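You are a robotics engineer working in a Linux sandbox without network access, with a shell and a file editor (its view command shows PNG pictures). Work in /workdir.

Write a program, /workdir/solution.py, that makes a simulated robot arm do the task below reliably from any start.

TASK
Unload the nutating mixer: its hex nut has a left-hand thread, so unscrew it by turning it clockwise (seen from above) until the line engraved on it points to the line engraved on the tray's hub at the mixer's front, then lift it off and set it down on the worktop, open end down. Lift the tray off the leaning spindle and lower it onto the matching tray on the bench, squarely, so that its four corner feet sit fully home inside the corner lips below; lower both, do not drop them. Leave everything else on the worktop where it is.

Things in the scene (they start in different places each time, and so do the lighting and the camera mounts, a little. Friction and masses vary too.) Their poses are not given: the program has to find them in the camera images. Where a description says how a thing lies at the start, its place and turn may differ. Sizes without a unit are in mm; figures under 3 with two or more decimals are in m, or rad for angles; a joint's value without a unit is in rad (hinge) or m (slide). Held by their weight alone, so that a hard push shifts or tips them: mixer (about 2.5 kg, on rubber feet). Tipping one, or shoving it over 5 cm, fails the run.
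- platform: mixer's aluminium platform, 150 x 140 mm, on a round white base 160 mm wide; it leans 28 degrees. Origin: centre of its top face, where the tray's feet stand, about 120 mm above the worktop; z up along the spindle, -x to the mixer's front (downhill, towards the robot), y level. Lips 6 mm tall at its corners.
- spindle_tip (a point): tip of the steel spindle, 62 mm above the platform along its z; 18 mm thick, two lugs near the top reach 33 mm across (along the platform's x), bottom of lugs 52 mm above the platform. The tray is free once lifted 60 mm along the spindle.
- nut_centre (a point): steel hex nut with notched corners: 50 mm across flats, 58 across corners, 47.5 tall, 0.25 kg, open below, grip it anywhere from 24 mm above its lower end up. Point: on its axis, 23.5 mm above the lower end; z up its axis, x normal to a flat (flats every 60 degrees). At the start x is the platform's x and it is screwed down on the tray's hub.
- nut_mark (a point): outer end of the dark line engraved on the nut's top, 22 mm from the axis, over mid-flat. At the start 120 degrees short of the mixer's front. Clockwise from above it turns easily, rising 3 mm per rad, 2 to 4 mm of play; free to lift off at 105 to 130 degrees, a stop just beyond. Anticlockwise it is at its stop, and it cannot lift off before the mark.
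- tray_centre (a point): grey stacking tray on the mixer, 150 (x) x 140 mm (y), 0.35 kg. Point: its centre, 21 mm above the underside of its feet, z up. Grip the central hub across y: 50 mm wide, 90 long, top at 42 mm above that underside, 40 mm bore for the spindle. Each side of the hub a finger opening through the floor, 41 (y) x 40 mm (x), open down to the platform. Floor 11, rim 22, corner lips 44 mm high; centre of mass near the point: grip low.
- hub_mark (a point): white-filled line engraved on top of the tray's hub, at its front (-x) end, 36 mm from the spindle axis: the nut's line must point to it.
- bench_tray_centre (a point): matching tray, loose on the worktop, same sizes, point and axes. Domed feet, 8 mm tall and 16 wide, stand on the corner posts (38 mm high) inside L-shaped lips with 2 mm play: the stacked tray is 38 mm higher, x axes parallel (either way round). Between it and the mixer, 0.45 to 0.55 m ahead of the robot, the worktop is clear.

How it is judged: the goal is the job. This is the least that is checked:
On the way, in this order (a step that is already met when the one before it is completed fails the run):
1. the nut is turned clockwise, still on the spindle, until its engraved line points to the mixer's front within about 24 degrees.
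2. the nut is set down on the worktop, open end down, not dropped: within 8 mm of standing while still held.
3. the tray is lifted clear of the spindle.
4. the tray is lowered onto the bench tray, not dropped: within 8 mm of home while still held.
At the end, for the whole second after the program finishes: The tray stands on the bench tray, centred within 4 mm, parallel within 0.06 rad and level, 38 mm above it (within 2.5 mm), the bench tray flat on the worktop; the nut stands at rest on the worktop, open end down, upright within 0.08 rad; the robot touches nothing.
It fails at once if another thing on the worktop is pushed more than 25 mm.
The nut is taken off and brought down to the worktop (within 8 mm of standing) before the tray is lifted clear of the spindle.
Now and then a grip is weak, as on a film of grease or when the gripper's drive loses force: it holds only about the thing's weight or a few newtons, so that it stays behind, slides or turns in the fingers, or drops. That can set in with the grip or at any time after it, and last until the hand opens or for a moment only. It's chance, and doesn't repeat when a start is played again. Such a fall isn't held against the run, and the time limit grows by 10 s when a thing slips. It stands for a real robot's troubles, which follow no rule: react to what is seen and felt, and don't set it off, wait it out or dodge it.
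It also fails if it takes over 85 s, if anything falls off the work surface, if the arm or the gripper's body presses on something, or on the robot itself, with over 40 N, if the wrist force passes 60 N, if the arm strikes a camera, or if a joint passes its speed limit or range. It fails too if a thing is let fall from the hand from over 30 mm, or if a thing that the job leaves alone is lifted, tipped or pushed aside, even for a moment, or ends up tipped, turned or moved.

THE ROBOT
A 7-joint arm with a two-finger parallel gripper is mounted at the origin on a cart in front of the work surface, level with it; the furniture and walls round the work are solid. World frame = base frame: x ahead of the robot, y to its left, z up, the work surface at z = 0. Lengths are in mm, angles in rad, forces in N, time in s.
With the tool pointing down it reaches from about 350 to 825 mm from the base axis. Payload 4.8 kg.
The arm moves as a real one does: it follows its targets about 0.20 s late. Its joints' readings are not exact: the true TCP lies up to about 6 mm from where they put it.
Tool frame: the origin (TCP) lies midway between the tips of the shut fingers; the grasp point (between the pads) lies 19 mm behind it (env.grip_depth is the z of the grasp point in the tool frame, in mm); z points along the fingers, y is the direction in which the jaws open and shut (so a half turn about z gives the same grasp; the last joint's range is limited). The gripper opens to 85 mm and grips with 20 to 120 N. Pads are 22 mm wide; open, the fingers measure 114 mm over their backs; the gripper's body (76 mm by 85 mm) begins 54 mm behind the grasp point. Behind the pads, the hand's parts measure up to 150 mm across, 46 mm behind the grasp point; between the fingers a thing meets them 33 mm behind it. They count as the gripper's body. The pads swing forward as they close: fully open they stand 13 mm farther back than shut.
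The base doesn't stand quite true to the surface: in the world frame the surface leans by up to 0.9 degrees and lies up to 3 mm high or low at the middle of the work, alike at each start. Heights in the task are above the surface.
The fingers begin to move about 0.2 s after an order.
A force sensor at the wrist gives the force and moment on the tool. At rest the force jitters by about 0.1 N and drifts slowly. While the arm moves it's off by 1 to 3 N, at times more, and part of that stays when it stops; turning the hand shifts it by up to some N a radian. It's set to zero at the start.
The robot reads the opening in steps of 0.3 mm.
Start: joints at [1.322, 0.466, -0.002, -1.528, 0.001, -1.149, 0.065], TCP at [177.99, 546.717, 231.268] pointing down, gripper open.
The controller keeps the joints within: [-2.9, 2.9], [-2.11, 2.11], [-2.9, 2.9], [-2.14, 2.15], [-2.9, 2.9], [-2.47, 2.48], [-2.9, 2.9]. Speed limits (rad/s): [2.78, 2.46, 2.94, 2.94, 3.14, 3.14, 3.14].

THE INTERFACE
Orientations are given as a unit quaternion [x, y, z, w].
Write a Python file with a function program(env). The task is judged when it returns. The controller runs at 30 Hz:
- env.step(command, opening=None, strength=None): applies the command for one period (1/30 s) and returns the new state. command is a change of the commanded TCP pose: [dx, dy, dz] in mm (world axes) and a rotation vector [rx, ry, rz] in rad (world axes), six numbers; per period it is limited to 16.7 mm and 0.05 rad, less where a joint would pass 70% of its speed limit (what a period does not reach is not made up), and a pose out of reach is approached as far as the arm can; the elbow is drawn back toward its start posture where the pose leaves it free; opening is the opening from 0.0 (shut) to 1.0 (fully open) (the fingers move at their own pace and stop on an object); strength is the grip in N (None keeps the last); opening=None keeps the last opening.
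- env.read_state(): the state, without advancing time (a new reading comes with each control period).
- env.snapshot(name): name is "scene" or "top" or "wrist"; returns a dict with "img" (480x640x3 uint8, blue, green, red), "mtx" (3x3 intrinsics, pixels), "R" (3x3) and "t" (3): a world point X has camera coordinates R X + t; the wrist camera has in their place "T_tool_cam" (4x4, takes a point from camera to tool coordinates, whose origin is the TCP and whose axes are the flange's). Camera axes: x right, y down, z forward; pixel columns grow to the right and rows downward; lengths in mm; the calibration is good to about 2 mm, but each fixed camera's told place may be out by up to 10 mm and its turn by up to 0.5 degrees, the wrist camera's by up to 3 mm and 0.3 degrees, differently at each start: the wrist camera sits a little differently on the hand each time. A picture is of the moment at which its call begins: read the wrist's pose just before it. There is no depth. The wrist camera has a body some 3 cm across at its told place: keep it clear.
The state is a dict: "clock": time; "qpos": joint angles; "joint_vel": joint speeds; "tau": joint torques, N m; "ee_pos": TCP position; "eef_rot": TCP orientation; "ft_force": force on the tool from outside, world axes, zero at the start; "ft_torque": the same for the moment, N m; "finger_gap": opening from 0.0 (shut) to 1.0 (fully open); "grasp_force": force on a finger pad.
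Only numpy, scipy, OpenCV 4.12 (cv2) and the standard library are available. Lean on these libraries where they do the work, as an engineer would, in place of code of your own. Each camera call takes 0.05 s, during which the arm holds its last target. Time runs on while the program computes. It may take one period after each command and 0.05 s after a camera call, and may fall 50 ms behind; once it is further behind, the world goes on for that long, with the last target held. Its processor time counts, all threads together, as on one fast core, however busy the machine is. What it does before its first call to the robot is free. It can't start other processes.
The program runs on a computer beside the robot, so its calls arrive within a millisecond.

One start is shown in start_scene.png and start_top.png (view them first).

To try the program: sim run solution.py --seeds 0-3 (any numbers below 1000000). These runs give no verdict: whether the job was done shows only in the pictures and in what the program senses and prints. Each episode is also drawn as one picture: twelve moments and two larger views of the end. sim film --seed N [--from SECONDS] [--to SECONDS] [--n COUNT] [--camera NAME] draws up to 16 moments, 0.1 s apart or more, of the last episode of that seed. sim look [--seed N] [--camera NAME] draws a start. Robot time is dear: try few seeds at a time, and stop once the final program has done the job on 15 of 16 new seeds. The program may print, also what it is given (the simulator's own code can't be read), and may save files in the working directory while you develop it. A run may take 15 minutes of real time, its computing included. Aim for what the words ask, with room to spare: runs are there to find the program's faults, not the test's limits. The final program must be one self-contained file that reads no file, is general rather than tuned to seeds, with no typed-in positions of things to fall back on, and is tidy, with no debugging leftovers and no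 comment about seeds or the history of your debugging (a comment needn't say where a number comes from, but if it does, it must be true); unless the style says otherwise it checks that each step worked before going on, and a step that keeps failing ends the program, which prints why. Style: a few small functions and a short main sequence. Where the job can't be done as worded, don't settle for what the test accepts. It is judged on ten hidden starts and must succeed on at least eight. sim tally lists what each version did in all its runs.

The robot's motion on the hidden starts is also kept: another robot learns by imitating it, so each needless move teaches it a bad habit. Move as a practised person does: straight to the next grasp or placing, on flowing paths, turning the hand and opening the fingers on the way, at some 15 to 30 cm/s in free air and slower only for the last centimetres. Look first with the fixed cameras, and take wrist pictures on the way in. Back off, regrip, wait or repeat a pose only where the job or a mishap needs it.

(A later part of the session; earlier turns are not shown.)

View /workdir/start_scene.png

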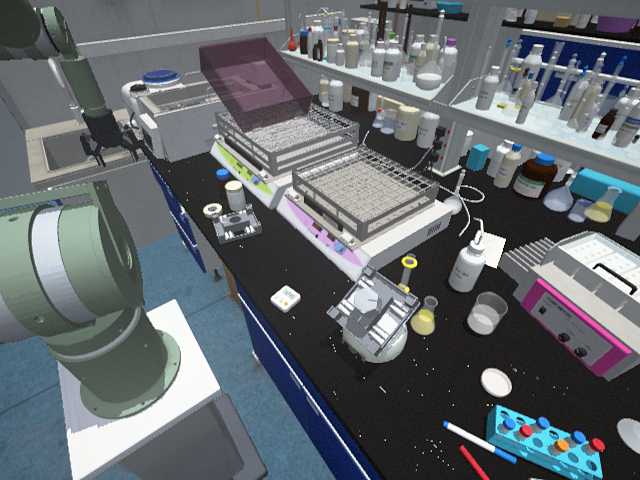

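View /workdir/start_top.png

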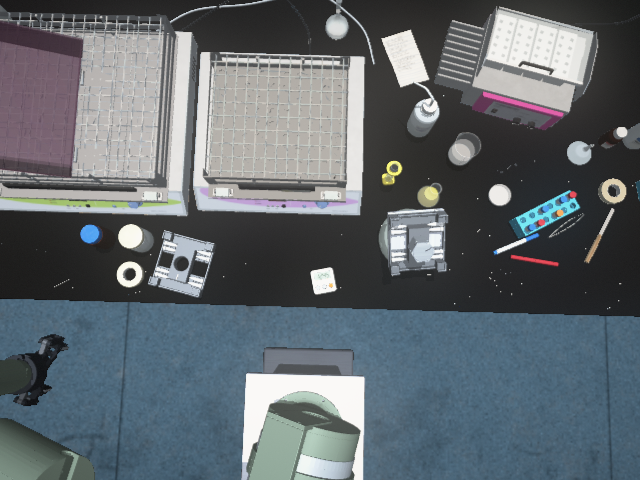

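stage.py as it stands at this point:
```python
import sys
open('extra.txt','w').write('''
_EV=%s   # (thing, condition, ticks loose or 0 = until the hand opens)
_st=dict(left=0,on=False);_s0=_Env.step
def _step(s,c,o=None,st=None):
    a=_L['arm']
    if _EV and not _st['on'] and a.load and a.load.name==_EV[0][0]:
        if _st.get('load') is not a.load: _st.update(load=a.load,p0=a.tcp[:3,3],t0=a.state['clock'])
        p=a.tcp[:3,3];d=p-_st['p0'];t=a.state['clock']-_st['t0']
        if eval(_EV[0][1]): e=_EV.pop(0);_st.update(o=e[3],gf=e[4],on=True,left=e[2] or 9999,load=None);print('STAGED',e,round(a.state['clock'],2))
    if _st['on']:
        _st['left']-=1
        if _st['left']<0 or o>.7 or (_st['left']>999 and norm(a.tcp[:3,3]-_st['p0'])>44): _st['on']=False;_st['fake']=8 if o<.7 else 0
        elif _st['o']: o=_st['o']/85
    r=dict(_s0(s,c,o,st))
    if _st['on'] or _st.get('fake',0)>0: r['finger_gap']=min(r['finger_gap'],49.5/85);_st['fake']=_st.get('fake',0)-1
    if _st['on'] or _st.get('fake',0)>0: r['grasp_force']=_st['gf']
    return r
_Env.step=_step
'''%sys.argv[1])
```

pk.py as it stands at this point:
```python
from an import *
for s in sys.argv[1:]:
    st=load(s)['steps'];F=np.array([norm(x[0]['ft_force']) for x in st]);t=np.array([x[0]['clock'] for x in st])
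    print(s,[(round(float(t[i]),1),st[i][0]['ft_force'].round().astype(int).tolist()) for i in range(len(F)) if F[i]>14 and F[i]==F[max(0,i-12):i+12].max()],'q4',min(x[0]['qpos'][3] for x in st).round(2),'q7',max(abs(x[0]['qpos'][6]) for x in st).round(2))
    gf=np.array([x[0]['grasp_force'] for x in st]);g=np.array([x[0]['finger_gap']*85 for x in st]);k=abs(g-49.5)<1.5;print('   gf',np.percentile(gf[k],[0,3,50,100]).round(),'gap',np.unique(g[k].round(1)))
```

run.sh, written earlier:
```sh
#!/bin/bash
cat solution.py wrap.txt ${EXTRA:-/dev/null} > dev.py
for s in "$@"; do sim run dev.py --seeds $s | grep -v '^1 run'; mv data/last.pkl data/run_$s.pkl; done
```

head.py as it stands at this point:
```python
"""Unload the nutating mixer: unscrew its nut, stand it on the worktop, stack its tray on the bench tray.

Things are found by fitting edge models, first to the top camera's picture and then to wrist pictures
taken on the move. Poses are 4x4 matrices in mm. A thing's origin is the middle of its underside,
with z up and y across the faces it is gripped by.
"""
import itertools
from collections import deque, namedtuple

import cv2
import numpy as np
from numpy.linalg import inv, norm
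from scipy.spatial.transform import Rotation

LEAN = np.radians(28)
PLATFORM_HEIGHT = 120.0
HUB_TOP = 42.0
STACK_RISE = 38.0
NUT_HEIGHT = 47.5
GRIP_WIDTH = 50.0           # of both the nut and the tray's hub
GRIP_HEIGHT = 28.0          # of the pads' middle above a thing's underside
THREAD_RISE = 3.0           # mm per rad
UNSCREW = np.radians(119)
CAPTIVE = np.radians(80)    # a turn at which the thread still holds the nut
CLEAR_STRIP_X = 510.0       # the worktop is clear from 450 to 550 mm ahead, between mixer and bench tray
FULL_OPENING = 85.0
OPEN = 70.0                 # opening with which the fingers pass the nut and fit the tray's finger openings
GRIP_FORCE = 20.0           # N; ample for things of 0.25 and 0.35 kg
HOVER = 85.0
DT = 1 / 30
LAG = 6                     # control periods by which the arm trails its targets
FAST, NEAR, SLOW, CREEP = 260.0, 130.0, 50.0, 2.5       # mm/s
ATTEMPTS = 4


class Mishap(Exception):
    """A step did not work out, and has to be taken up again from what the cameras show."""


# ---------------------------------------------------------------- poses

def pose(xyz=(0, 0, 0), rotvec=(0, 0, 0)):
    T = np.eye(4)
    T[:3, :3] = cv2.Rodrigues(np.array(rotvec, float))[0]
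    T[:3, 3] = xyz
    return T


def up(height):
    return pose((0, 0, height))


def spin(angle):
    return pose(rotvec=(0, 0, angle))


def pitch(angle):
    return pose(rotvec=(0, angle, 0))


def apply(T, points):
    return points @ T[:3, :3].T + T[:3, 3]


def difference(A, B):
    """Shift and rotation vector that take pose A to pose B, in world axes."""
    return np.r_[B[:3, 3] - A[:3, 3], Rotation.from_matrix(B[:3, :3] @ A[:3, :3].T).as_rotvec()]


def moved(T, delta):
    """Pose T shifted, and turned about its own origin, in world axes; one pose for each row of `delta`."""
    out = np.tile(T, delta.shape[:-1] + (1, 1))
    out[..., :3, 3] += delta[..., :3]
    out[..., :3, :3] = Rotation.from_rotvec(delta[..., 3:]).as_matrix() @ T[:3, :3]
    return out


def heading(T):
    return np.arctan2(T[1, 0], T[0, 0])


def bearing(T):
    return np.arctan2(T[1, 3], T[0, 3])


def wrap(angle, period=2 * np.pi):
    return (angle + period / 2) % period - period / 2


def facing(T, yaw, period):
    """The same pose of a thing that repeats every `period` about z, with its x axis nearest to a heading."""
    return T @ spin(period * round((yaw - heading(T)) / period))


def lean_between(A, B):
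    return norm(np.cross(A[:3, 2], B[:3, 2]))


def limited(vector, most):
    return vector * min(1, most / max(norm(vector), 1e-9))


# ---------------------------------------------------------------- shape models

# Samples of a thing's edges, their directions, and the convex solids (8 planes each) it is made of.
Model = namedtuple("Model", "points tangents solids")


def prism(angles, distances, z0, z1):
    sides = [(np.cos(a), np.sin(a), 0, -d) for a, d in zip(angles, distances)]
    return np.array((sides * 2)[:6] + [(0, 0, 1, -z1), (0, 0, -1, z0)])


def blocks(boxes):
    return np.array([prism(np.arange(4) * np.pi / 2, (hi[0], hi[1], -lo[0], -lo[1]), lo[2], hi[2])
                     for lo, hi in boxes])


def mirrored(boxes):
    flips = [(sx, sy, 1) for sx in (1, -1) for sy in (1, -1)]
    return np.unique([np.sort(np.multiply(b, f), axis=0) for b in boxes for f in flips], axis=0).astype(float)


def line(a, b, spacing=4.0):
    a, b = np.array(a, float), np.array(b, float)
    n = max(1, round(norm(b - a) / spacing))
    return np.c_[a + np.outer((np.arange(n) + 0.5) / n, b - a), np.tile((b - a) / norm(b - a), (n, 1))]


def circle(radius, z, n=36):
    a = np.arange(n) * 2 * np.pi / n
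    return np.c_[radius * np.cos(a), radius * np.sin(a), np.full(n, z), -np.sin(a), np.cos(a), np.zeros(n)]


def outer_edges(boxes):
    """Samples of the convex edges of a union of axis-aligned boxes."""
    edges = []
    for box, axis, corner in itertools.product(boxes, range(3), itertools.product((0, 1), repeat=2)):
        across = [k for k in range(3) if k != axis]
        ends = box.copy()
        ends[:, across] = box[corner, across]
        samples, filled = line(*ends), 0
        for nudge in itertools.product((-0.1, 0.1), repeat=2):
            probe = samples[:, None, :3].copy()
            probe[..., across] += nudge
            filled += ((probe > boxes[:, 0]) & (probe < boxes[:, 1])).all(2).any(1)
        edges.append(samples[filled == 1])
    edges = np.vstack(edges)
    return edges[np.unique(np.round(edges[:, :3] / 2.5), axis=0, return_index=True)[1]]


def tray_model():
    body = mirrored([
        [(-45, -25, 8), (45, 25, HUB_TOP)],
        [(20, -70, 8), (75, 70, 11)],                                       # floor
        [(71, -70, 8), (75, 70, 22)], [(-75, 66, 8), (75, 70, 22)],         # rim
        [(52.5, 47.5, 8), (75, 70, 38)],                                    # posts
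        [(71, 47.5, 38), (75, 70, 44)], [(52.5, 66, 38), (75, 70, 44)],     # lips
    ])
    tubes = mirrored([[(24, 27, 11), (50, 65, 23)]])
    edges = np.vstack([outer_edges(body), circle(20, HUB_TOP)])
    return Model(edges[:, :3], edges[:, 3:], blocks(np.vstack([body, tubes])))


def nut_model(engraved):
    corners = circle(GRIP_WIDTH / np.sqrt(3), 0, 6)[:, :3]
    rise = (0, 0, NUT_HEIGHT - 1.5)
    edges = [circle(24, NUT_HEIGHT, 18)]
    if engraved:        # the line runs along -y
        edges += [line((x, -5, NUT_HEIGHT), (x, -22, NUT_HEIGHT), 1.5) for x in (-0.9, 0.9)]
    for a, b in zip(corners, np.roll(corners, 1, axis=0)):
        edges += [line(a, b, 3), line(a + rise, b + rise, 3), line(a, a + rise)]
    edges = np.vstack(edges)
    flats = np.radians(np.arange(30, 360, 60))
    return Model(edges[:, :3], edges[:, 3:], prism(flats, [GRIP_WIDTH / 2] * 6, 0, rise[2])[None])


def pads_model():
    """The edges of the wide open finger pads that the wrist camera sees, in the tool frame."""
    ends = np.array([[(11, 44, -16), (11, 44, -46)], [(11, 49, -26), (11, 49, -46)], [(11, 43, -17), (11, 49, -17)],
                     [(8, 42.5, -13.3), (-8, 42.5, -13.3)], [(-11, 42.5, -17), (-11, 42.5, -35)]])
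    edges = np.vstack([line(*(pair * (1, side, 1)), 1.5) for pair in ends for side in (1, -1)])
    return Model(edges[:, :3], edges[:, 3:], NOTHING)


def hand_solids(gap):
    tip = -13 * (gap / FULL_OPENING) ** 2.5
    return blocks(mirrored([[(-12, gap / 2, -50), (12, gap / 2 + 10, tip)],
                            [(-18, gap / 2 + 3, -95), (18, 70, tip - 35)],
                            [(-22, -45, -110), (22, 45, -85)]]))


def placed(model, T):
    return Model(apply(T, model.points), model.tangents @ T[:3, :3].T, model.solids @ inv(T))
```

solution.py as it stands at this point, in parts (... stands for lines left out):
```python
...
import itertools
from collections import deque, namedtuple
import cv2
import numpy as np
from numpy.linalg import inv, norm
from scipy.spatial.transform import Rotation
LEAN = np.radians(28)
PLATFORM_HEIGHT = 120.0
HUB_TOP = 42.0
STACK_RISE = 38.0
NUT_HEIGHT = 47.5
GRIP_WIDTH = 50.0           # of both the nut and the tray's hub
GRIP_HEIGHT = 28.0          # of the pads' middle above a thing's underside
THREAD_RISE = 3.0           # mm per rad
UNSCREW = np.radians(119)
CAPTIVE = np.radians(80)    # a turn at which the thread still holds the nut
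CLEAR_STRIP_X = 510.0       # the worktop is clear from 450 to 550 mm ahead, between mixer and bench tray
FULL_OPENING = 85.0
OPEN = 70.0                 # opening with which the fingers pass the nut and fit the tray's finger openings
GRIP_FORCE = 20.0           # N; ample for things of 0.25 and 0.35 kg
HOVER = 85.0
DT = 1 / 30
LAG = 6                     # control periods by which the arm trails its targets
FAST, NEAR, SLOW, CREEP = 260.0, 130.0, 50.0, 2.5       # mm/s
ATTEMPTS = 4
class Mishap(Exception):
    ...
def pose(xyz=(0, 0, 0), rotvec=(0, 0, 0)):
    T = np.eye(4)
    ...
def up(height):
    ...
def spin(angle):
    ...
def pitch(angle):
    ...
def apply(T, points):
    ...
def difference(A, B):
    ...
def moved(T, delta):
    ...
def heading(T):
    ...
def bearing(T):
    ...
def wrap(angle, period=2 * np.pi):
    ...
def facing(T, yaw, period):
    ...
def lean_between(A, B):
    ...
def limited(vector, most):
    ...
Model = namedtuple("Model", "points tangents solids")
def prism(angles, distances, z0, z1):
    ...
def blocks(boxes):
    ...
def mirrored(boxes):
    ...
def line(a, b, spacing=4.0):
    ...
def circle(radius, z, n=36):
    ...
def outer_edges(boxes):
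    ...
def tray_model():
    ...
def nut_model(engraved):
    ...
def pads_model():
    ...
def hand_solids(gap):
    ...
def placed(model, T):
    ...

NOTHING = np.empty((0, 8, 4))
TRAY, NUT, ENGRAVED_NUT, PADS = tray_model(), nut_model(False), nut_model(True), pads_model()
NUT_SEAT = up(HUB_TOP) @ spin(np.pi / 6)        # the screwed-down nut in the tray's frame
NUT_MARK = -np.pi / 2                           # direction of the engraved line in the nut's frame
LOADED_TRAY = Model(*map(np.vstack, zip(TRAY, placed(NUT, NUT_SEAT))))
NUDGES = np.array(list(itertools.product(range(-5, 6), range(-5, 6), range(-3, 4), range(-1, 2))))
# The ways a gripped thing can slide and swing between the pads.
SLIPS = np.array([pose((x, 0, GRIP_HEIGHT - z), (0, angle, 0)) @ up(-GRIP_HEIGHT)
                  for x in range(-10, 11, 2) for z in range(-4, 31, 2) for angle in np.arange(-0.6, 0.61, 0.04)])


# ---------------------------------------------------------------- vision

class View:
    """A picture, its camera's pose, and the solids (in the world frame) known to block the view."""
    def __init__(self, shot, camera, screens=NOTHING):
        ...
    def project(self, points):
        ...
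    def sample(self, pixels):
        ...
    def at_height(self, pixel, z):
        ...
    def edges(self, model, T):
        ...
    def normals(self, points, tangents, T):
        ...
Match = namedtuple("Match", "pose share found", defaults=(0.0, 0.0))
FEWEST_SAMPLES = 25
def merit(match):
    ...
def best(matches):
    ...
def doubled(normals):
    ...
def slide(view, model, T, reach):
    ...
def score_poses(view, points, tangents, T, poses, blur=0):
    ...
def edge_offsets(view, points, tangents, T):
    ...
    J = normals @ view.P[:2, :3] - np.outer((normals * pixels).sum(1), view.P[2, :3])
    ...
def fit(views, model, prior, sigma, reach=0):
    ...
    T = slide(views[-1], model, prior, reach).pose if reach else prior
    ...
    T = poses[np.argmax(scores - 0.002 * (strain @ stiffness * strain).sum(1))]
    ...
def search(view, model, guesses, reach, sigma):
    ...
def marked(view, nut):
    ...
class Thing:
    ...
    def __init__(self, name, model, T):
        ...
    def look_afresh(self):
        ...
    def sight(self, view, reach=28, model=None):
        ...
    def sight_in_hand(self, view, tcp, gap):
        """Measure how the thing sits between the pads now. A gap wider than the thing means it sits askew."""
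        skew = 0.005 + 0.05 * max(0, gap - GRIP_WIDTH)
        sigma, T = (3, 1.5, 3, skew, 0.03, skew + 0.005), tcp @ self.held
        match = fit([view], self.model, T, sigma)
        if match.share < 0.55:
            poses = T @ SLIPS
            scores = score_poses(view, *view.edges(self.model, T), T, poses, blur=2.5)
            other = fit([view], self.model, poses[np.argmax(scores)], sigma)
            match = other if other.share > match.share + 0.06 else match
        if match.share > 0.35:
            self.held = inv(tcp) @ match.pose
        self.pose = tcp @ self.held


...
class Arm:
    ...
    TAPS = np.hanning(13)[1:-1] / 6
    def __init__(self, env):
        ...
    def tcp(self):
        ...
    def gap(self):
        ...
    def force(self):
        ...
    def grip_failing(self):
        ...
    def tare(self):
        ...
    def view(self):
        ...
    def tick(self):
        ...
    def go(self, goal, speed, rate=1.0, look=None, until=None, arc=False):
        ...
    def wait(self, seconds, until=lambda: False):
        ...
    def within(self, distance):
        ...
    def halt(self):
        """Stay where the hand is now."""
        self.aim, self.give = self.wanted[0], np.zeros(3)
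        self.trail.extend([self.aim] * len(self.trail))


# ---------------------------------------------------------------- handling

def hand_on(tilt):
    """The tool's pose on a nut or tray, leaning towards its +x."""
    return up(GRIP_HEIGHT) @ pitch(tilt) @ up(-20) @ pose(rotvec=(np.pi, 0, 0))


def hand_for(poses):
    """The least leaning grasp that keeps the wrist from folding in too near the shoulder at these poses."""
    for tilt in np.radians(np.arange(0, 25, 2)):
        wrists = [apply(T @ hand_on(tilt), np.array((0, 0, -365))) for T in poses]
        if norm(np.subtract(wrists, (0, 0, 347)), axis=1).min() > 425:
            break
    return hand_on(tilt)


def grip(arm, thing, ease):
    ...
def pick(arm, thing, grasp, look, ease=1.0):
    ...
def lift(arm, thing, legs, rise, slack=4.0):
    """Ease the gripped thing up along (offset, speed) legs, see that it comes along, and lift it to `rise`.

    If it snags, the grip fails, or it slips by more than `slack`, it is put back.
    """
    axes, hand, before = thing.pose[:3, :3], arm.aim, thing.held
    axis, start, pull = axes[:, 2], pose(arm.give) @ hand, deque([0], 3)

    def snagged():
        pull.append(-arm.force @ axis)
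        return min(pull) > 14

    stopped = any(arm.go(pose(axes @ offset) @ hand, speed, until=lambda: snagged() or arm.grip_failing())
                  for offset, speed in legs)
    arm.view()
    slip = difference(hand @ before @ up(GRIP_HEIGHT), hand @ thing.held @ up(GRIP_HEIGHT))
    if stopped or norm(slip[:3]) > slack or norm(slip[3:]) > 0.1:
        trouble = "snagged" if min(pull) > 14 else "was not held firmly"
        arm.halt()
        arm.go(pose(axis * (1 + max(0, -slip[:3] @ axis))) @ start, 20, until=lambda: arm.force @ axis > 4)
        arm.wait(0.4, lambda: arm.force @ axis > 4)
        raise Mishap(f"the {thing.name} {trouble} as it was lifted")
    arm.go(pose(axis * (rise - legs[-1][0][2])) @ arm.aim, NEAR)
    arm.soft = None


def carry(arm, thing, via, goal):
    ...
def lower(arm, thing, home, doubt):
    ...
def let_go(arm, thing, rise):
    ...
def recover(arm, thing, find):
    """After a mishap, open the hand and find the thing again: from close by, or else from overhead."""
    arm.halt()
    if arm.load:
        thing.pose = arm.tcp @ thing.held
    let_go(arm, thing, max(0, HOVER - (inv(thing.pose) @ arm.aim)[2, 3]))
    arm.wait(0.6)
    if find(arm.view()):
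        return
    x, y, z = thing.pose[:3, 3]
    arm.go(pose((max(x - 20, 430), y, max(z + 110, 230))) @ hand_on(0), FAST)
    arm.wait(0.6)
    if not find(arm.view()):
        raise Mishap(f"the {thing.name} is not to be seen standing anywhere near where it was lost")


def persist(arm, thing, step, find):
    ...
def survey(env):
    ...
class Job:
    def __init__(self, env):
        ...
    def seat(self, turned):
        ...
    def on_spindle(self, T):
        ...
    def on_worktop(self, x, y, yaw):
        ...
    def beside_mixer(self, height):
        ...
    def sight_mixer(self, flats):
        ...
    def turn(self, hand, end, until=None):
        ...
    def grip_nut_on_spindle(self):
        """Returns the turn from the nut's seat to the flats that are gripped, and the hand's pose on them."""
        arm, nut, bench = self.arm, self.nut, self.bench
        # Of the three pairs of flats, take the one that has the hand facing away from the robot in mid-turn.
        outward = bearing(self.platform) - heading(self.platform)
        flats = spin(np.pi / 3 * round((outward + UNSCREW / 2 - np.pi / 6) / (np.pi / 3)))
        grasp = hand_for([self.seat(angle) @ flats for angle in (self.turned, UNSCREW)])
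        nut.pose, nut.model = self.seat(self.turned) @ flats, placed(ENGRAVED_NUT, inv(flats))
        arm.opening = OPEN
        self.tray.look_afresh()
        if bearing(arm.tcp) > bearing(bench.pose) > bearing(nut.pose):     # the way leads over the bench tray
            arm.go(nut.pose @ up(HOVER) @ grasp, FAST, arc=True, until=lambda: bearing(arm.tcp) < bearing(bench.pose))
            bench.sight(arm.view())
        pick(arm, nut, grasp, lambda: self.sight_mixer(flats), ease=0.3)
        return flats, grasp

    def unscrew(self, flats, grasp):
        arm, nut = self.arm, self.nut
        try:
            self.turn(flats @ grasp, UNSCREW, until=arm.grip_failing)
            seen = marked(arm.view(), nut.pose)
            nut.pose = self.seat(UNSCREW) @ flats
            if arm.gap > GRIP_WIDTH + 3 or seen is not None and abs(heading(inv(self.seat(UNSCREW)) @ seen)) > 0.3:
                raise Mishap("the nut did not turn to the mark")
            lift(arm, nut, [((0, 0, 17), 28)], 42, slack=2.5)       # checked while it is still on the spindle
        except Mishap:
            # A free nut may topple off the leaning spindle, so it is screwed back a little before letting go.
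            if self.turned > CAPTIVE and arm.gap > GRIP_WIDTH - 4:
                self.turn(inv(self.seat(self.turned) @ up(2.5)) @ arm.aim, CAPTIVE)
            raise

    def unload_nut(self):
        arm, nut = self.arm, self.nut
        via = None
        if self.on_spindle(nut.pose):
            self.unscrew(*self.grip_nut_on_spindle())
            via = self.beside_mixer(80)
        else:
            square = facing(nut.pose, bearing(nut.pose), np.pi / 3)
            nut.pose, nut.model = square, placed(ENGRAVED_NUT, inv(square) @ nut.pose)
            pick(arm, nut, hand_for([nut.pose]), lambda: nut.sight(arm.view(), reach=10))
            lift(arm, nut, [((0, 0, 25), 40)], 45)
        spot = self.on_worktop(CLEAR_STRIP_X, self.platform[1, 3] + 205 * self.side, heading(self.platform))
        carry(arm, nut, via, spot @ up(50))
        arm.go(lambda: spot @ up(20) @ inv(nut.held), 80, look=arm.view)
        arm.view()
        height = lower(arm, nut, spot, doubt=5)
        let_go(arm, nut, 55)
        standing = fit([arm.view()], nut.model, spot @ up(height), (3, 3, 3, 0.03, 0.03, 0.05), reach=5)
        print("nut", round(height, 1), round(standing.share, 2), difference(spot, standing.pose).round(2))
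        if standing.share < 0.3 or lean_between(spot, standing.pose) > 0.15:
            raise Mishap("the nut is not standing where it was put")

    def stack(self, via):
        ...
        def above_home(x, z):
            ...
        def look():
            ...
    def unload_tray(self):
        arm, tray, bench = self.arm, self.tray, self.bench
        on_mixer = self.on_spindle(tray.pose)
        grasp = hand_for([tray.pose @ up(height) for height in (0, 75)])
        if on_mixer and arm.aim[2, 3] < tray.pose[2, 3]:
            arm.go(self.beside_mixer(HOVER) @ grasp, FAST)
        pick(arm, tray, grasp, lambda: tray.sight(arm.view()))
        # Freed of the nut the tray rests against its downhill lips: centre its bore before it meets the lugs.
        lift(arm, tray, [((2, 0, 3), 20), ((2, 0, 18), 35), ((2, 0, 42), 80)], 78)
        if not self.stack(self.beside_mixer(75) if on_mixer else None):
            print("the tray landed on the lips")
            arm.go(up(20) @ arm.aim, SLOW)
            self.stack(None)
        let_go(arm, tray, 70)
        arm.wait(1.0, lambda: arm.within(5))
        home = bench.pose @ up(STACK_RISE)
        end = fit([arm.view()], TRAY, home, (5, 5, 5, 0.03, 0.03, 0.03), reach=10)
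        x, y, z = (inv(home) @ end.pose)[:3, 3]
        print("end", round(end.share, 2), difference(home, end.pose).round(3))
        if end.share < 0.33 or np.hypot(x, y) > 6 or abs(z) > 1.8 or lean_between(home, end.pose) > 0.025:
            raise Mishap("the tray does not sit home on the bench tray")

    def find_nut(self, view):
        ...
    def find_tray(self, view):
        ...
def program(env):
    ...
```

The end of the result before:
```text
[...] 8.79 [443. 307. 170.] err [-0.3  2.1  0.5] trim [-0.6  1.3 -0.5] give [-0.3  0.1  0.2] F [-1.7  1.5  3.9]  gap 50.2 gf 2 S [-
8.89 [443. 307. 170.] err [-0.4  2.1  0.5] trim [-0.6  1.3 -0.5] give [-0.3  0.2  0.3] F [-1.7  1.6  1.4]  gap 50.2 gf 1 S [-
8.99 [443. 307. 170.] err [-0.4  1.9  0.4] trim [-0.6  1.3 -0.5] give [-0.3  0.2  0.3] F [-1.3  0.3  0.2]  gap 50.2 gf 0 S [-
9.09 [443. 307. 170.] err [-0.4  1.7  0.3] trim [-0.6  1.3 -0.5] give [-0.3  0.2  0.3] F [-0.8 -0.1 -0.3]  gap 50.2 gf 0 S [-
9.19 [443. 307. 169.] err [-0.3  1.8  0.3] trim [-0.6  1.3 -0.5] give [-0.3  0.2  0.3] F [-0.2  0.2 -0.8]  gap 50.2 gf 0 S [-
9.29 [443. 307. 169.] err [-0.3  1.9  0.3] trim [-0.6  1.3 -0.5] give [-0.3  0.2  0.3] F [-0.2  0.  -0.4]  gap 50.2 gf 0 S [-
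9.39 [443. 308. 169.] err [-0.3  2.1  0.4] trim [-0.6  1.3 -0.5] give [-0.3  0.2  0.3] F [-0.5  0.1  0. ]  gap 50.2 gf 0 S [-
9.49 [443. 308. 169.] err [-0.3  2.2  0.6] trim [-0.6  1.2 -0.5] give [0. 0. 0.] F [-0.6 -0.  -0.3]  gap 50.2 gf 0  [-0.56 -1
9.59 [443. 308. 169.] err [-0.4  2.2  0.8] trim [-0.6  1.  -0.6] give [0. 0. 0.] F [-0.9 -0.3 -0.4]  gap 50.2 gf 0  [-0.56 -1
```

```bash
cd /workdir && python3 - <<'E'
t=open('tail.py').read()
def rep(a,b):
    global t
    assert t.count(a)==1,a
    t=t.replace(a,b)
rep("def hand_on(tilt):","def hand_on(height, tilt):")
rep("return up(GRIP_HEIGHT) @ pitch","return up(height) @ pitch")
rep("def hand_for(poses):","def hand_for(poses, height):")
rep("T @ hand_on(tilt)","T @ hand_on(height, tilt)")
rep("    return hand_on(tilt)","    return hand_on(height, tilt)")
rep("hand_on(0)","hand_on(TRAY_GRIP, 0)")
rep("for angle in (self.turned, UNSCREW)])","for angle in (self.turned, UNSCREW)], NUT_GRIP)")
rep("hand_for([nut.pose])","hand_for([nut.pose], NUT_GRIP)")
rep("for height in (0, 75)])","for height in (0, 75)], TRAY_GRIP)")
rep('''np.array([pose((x, 0, GRIP_HEIGHT - z), (0, angle, 0)) @ up(-GRIP_HEIGHT)
                  for x in range(-10, 11, 2) for z in range(-4, 31, 2)''','''np.array([pose((x, 0, -z)) @ PIVOT @ pitch(angle) @ inv(PIVOT)
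                  for x in range(-16, 17, 2) for z in range(-4, 33, 2)''')
rep("# The ways a gripped","PIVOT = up(30)                                  # about where the pads hold a thing\n# The ways a gripped")
rep("if match.share < 0.55:","if match.share < 0.48:")
a=t.index("    stopped = any(arm.go(pose(axes");b=t.index("    arm.go(pose(axis * (rise")
t=t[:a]+'''    for offset, speed in legs:
        stopped = arm.go(pose(axes @ offset) @ hand, speed, until=lambda: snagged() or arm.grip_failing())
        arm.view()
        slip = difference(hand @ before @ PIVOT, hand @ thing.held @ PIVOT)
        if stopped or norm(slip[:3]) > slack or norm(slip[3:]) > 0.1:
            arm.halt()
            arm.go(pose(axis * (1 + max(0, -slip[:3] @ axis))) @ start, 20, until=lambda: arm.force @ axis > 4)
            arm.wait(0.4, lambda: arm.force @ axis > 4)
            raise Mishap(f"the {thing.name} {'snagged' if min(pull) > 14 else 'was not held firmly'} as it was lifted")
'''+t[b:]
rep("[((0, 0, 17), 28)], 42, slack=2.5)       # checked while it is still on the spindle","[((0, 0, 12), 25), ((0, 0, 19), 35)], 42, slack=2.5)")
open('tail.py','w').write(t)
h=open('head.py').read()
h=h.replace("GRIP_HEIGHT = 28.0          # of the pads' middle above a thing's underside\n","NUT_GRIP = 40.0             # height of the pads' middle: above the centre of mass, so that the nut hangs upright\nTRAY_GRIP = 28.0\n")
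open('head.py','w').write(h)
E
python3 stage.py "[('nut','t>1.5',0,50.1,22)]"; EXTRA=extra.txt ./run.sh 2; python3 pk.py 2;python3 an.py 2 f 6 20 | cut -c1-120
```

View /workdir/a.png

```text
seed 2: ran (32.9 s, 0.35 s of it while the program computed)
  peaks (forces smoothed over 0.04 s; joint_speed as a share of its limit): {'wrist_N': 30.82, 'joint_speed': 0.56}
  printed:
    STAGED ('nut', 't>1.5', 0, 50.1, 22) 5.2
    9.0 s: the nut was not held firmly as it was lifted
    nut 0.7 0.75 [0.61 1.14 1.43 0.01 0.   0.01]
    tray -1.0 [-1.7   0.47 -1.02  0.    0.   -0.  ]
    end 0.68 [-1.575  0.53  -0.771 -0.002  0.005  0.   ]
    the nut stands on the worktop and the tray is stacked
seed 2 drawn, picture: /workdir/pics/film_47_2.png
2 [(3.7, [6, 1, 22]), (7.7, [-12, 2, 25]), (12.8, [-2, 20, 27]), (30.6, [-6, 5, 23])] q4 -2.05 q7 1.85
   gf [ 0.  1. 22. 25.] gap [49.5 50.2 50.5 50.8]
4 6.73 NUT 0.69 101 [448.3 303.3 155.2 -40.6 -25.5  11.4] d [-2.   2.1 -2.3 -0.5 -0.1  0.8]
5 7.28 NUT 0.36 53 [447.5 308.2 157.5 -46.2 -26.   13.8] d [ 1.2  0.1 -3.3 -0.7 -1.3 -1.1]
5 7.28 NUT 0.61 93 [449.2 305.2 158.9 -47.9 -31.7  13.5] d [-0.2 -0.4 -1.7 -0.7  0.2 -1.5]
6 10.3 NUT 0.33 40 [444.1 310.5 149.5  20.3 -23.3 -15.1] d [ 0.2  0.3 -0.6  0.7 -0.4 -0.4]
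6 10.3 NUT 0.34 42 [444.2 310.6 149.1  20.2 -23.7 -15. ] d [ 0.1  0.  -0.4  0.3 -0.3 -0.1]
6 10.3 NUT 0.35 34 [440.6 309.2 158.7 -11.7 -27.2  -1.8] d [-0.2 -0.1  0.1 -0.2  0.1  0. ]
6 10.3 NUT 0.34 34 [440.6 309.2 158.9 -11.7 -27.2  -1.8] d [-0.1 -0.   0.2 -0.1  0.  -0. ]
6 10.3 NUT 0.31 31 [439.9 310.6 165.5 -12.6 -27.3  -0.6] d [ 0.3  0.3 -0.2  0.  -0.   1.2]
6 10.3 NUT 0.34 33 [440.7 310.1 161.9 -12.1 -27.7  -0.7] d [ 0.9 -0.4 -3.6 -0.2 -0.3  0.4]
6 10.3 NUT 0.36 35 [442.7 307.5 147.8  -9.3 -28.1  -3. ] d [ 0.2 -0.3 -3.7 -0.6 -0.8  0.3]
6 10.3 NUT 0.37 37 [443.2 307.2 147.8  -9.2 -28.8  -3.3] d [ 0.5 -0.3  0.  -0.4 -0.7 -0. ]
7 10.77 LOADED_TRAY 0.61 359 [470.  298.  113.5 -13.8 -27.3  -0.6] d [0.  1.1 0.8 0.  0.  0. ]
8 10.88 LOADED_TRAY 0.61 717 [470.  297.9 113.4 -13.8 -27.2  -0.6] d [ 0.  -0.1 -0.1  0.   0.1 -0. ]
8 10.88 LOADED_TRAY 0.61 717 [470.  297.9 113.4 -13.8 -27.2  -0.6] d [ 0.  -0.1 -0.1  0.   0.1 -0. ]
9 13.37 NUT 0.32 47 [446.7 304.8 152.8 -40.6 -26.   10.5] d [-1.9  1.7 -3.  -1.2 -0.4 -0. ]
9 13.37 NUT 0.57 89 [447.9 302.1 155.5 -42.5 -34.    9.8] d [-1.1 -0.5 -1.  -1.6  1.2 -0.8]
10 13.92 NUT 0.61 88 [446.6 300.  158.  -47.8 -33.6  11. ] d [-0.  -0.6  0.5 -0.7  0.  -0.2]
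11 14.2 NUT 0.63 91 [444.  300.3 163.6 -47.8 -33.6  10.7] d [-0.2 -0.1  0.  -0.2  0.2 -0. ]
12 15.85 NUT 0.71 103 [473.5 122.7 118.1 -19.1  -7.1  -0.3] d [-0.1 -0.  -0.3 -0.1  0.1 -0.2]
13 16.3 NUT 0.72 103 [509.8 100.3  44.9 -14.    0.   -0.5] d [ 0.1 -0.1  0.2 -0.   0.   0.1]
14 19.95 NUT 0.75 117 [510.6  94.1  -4.6 -13.5   1.1  -0.2] d [0.6 1.1 0.7 0.4 0.1 0.3]
```

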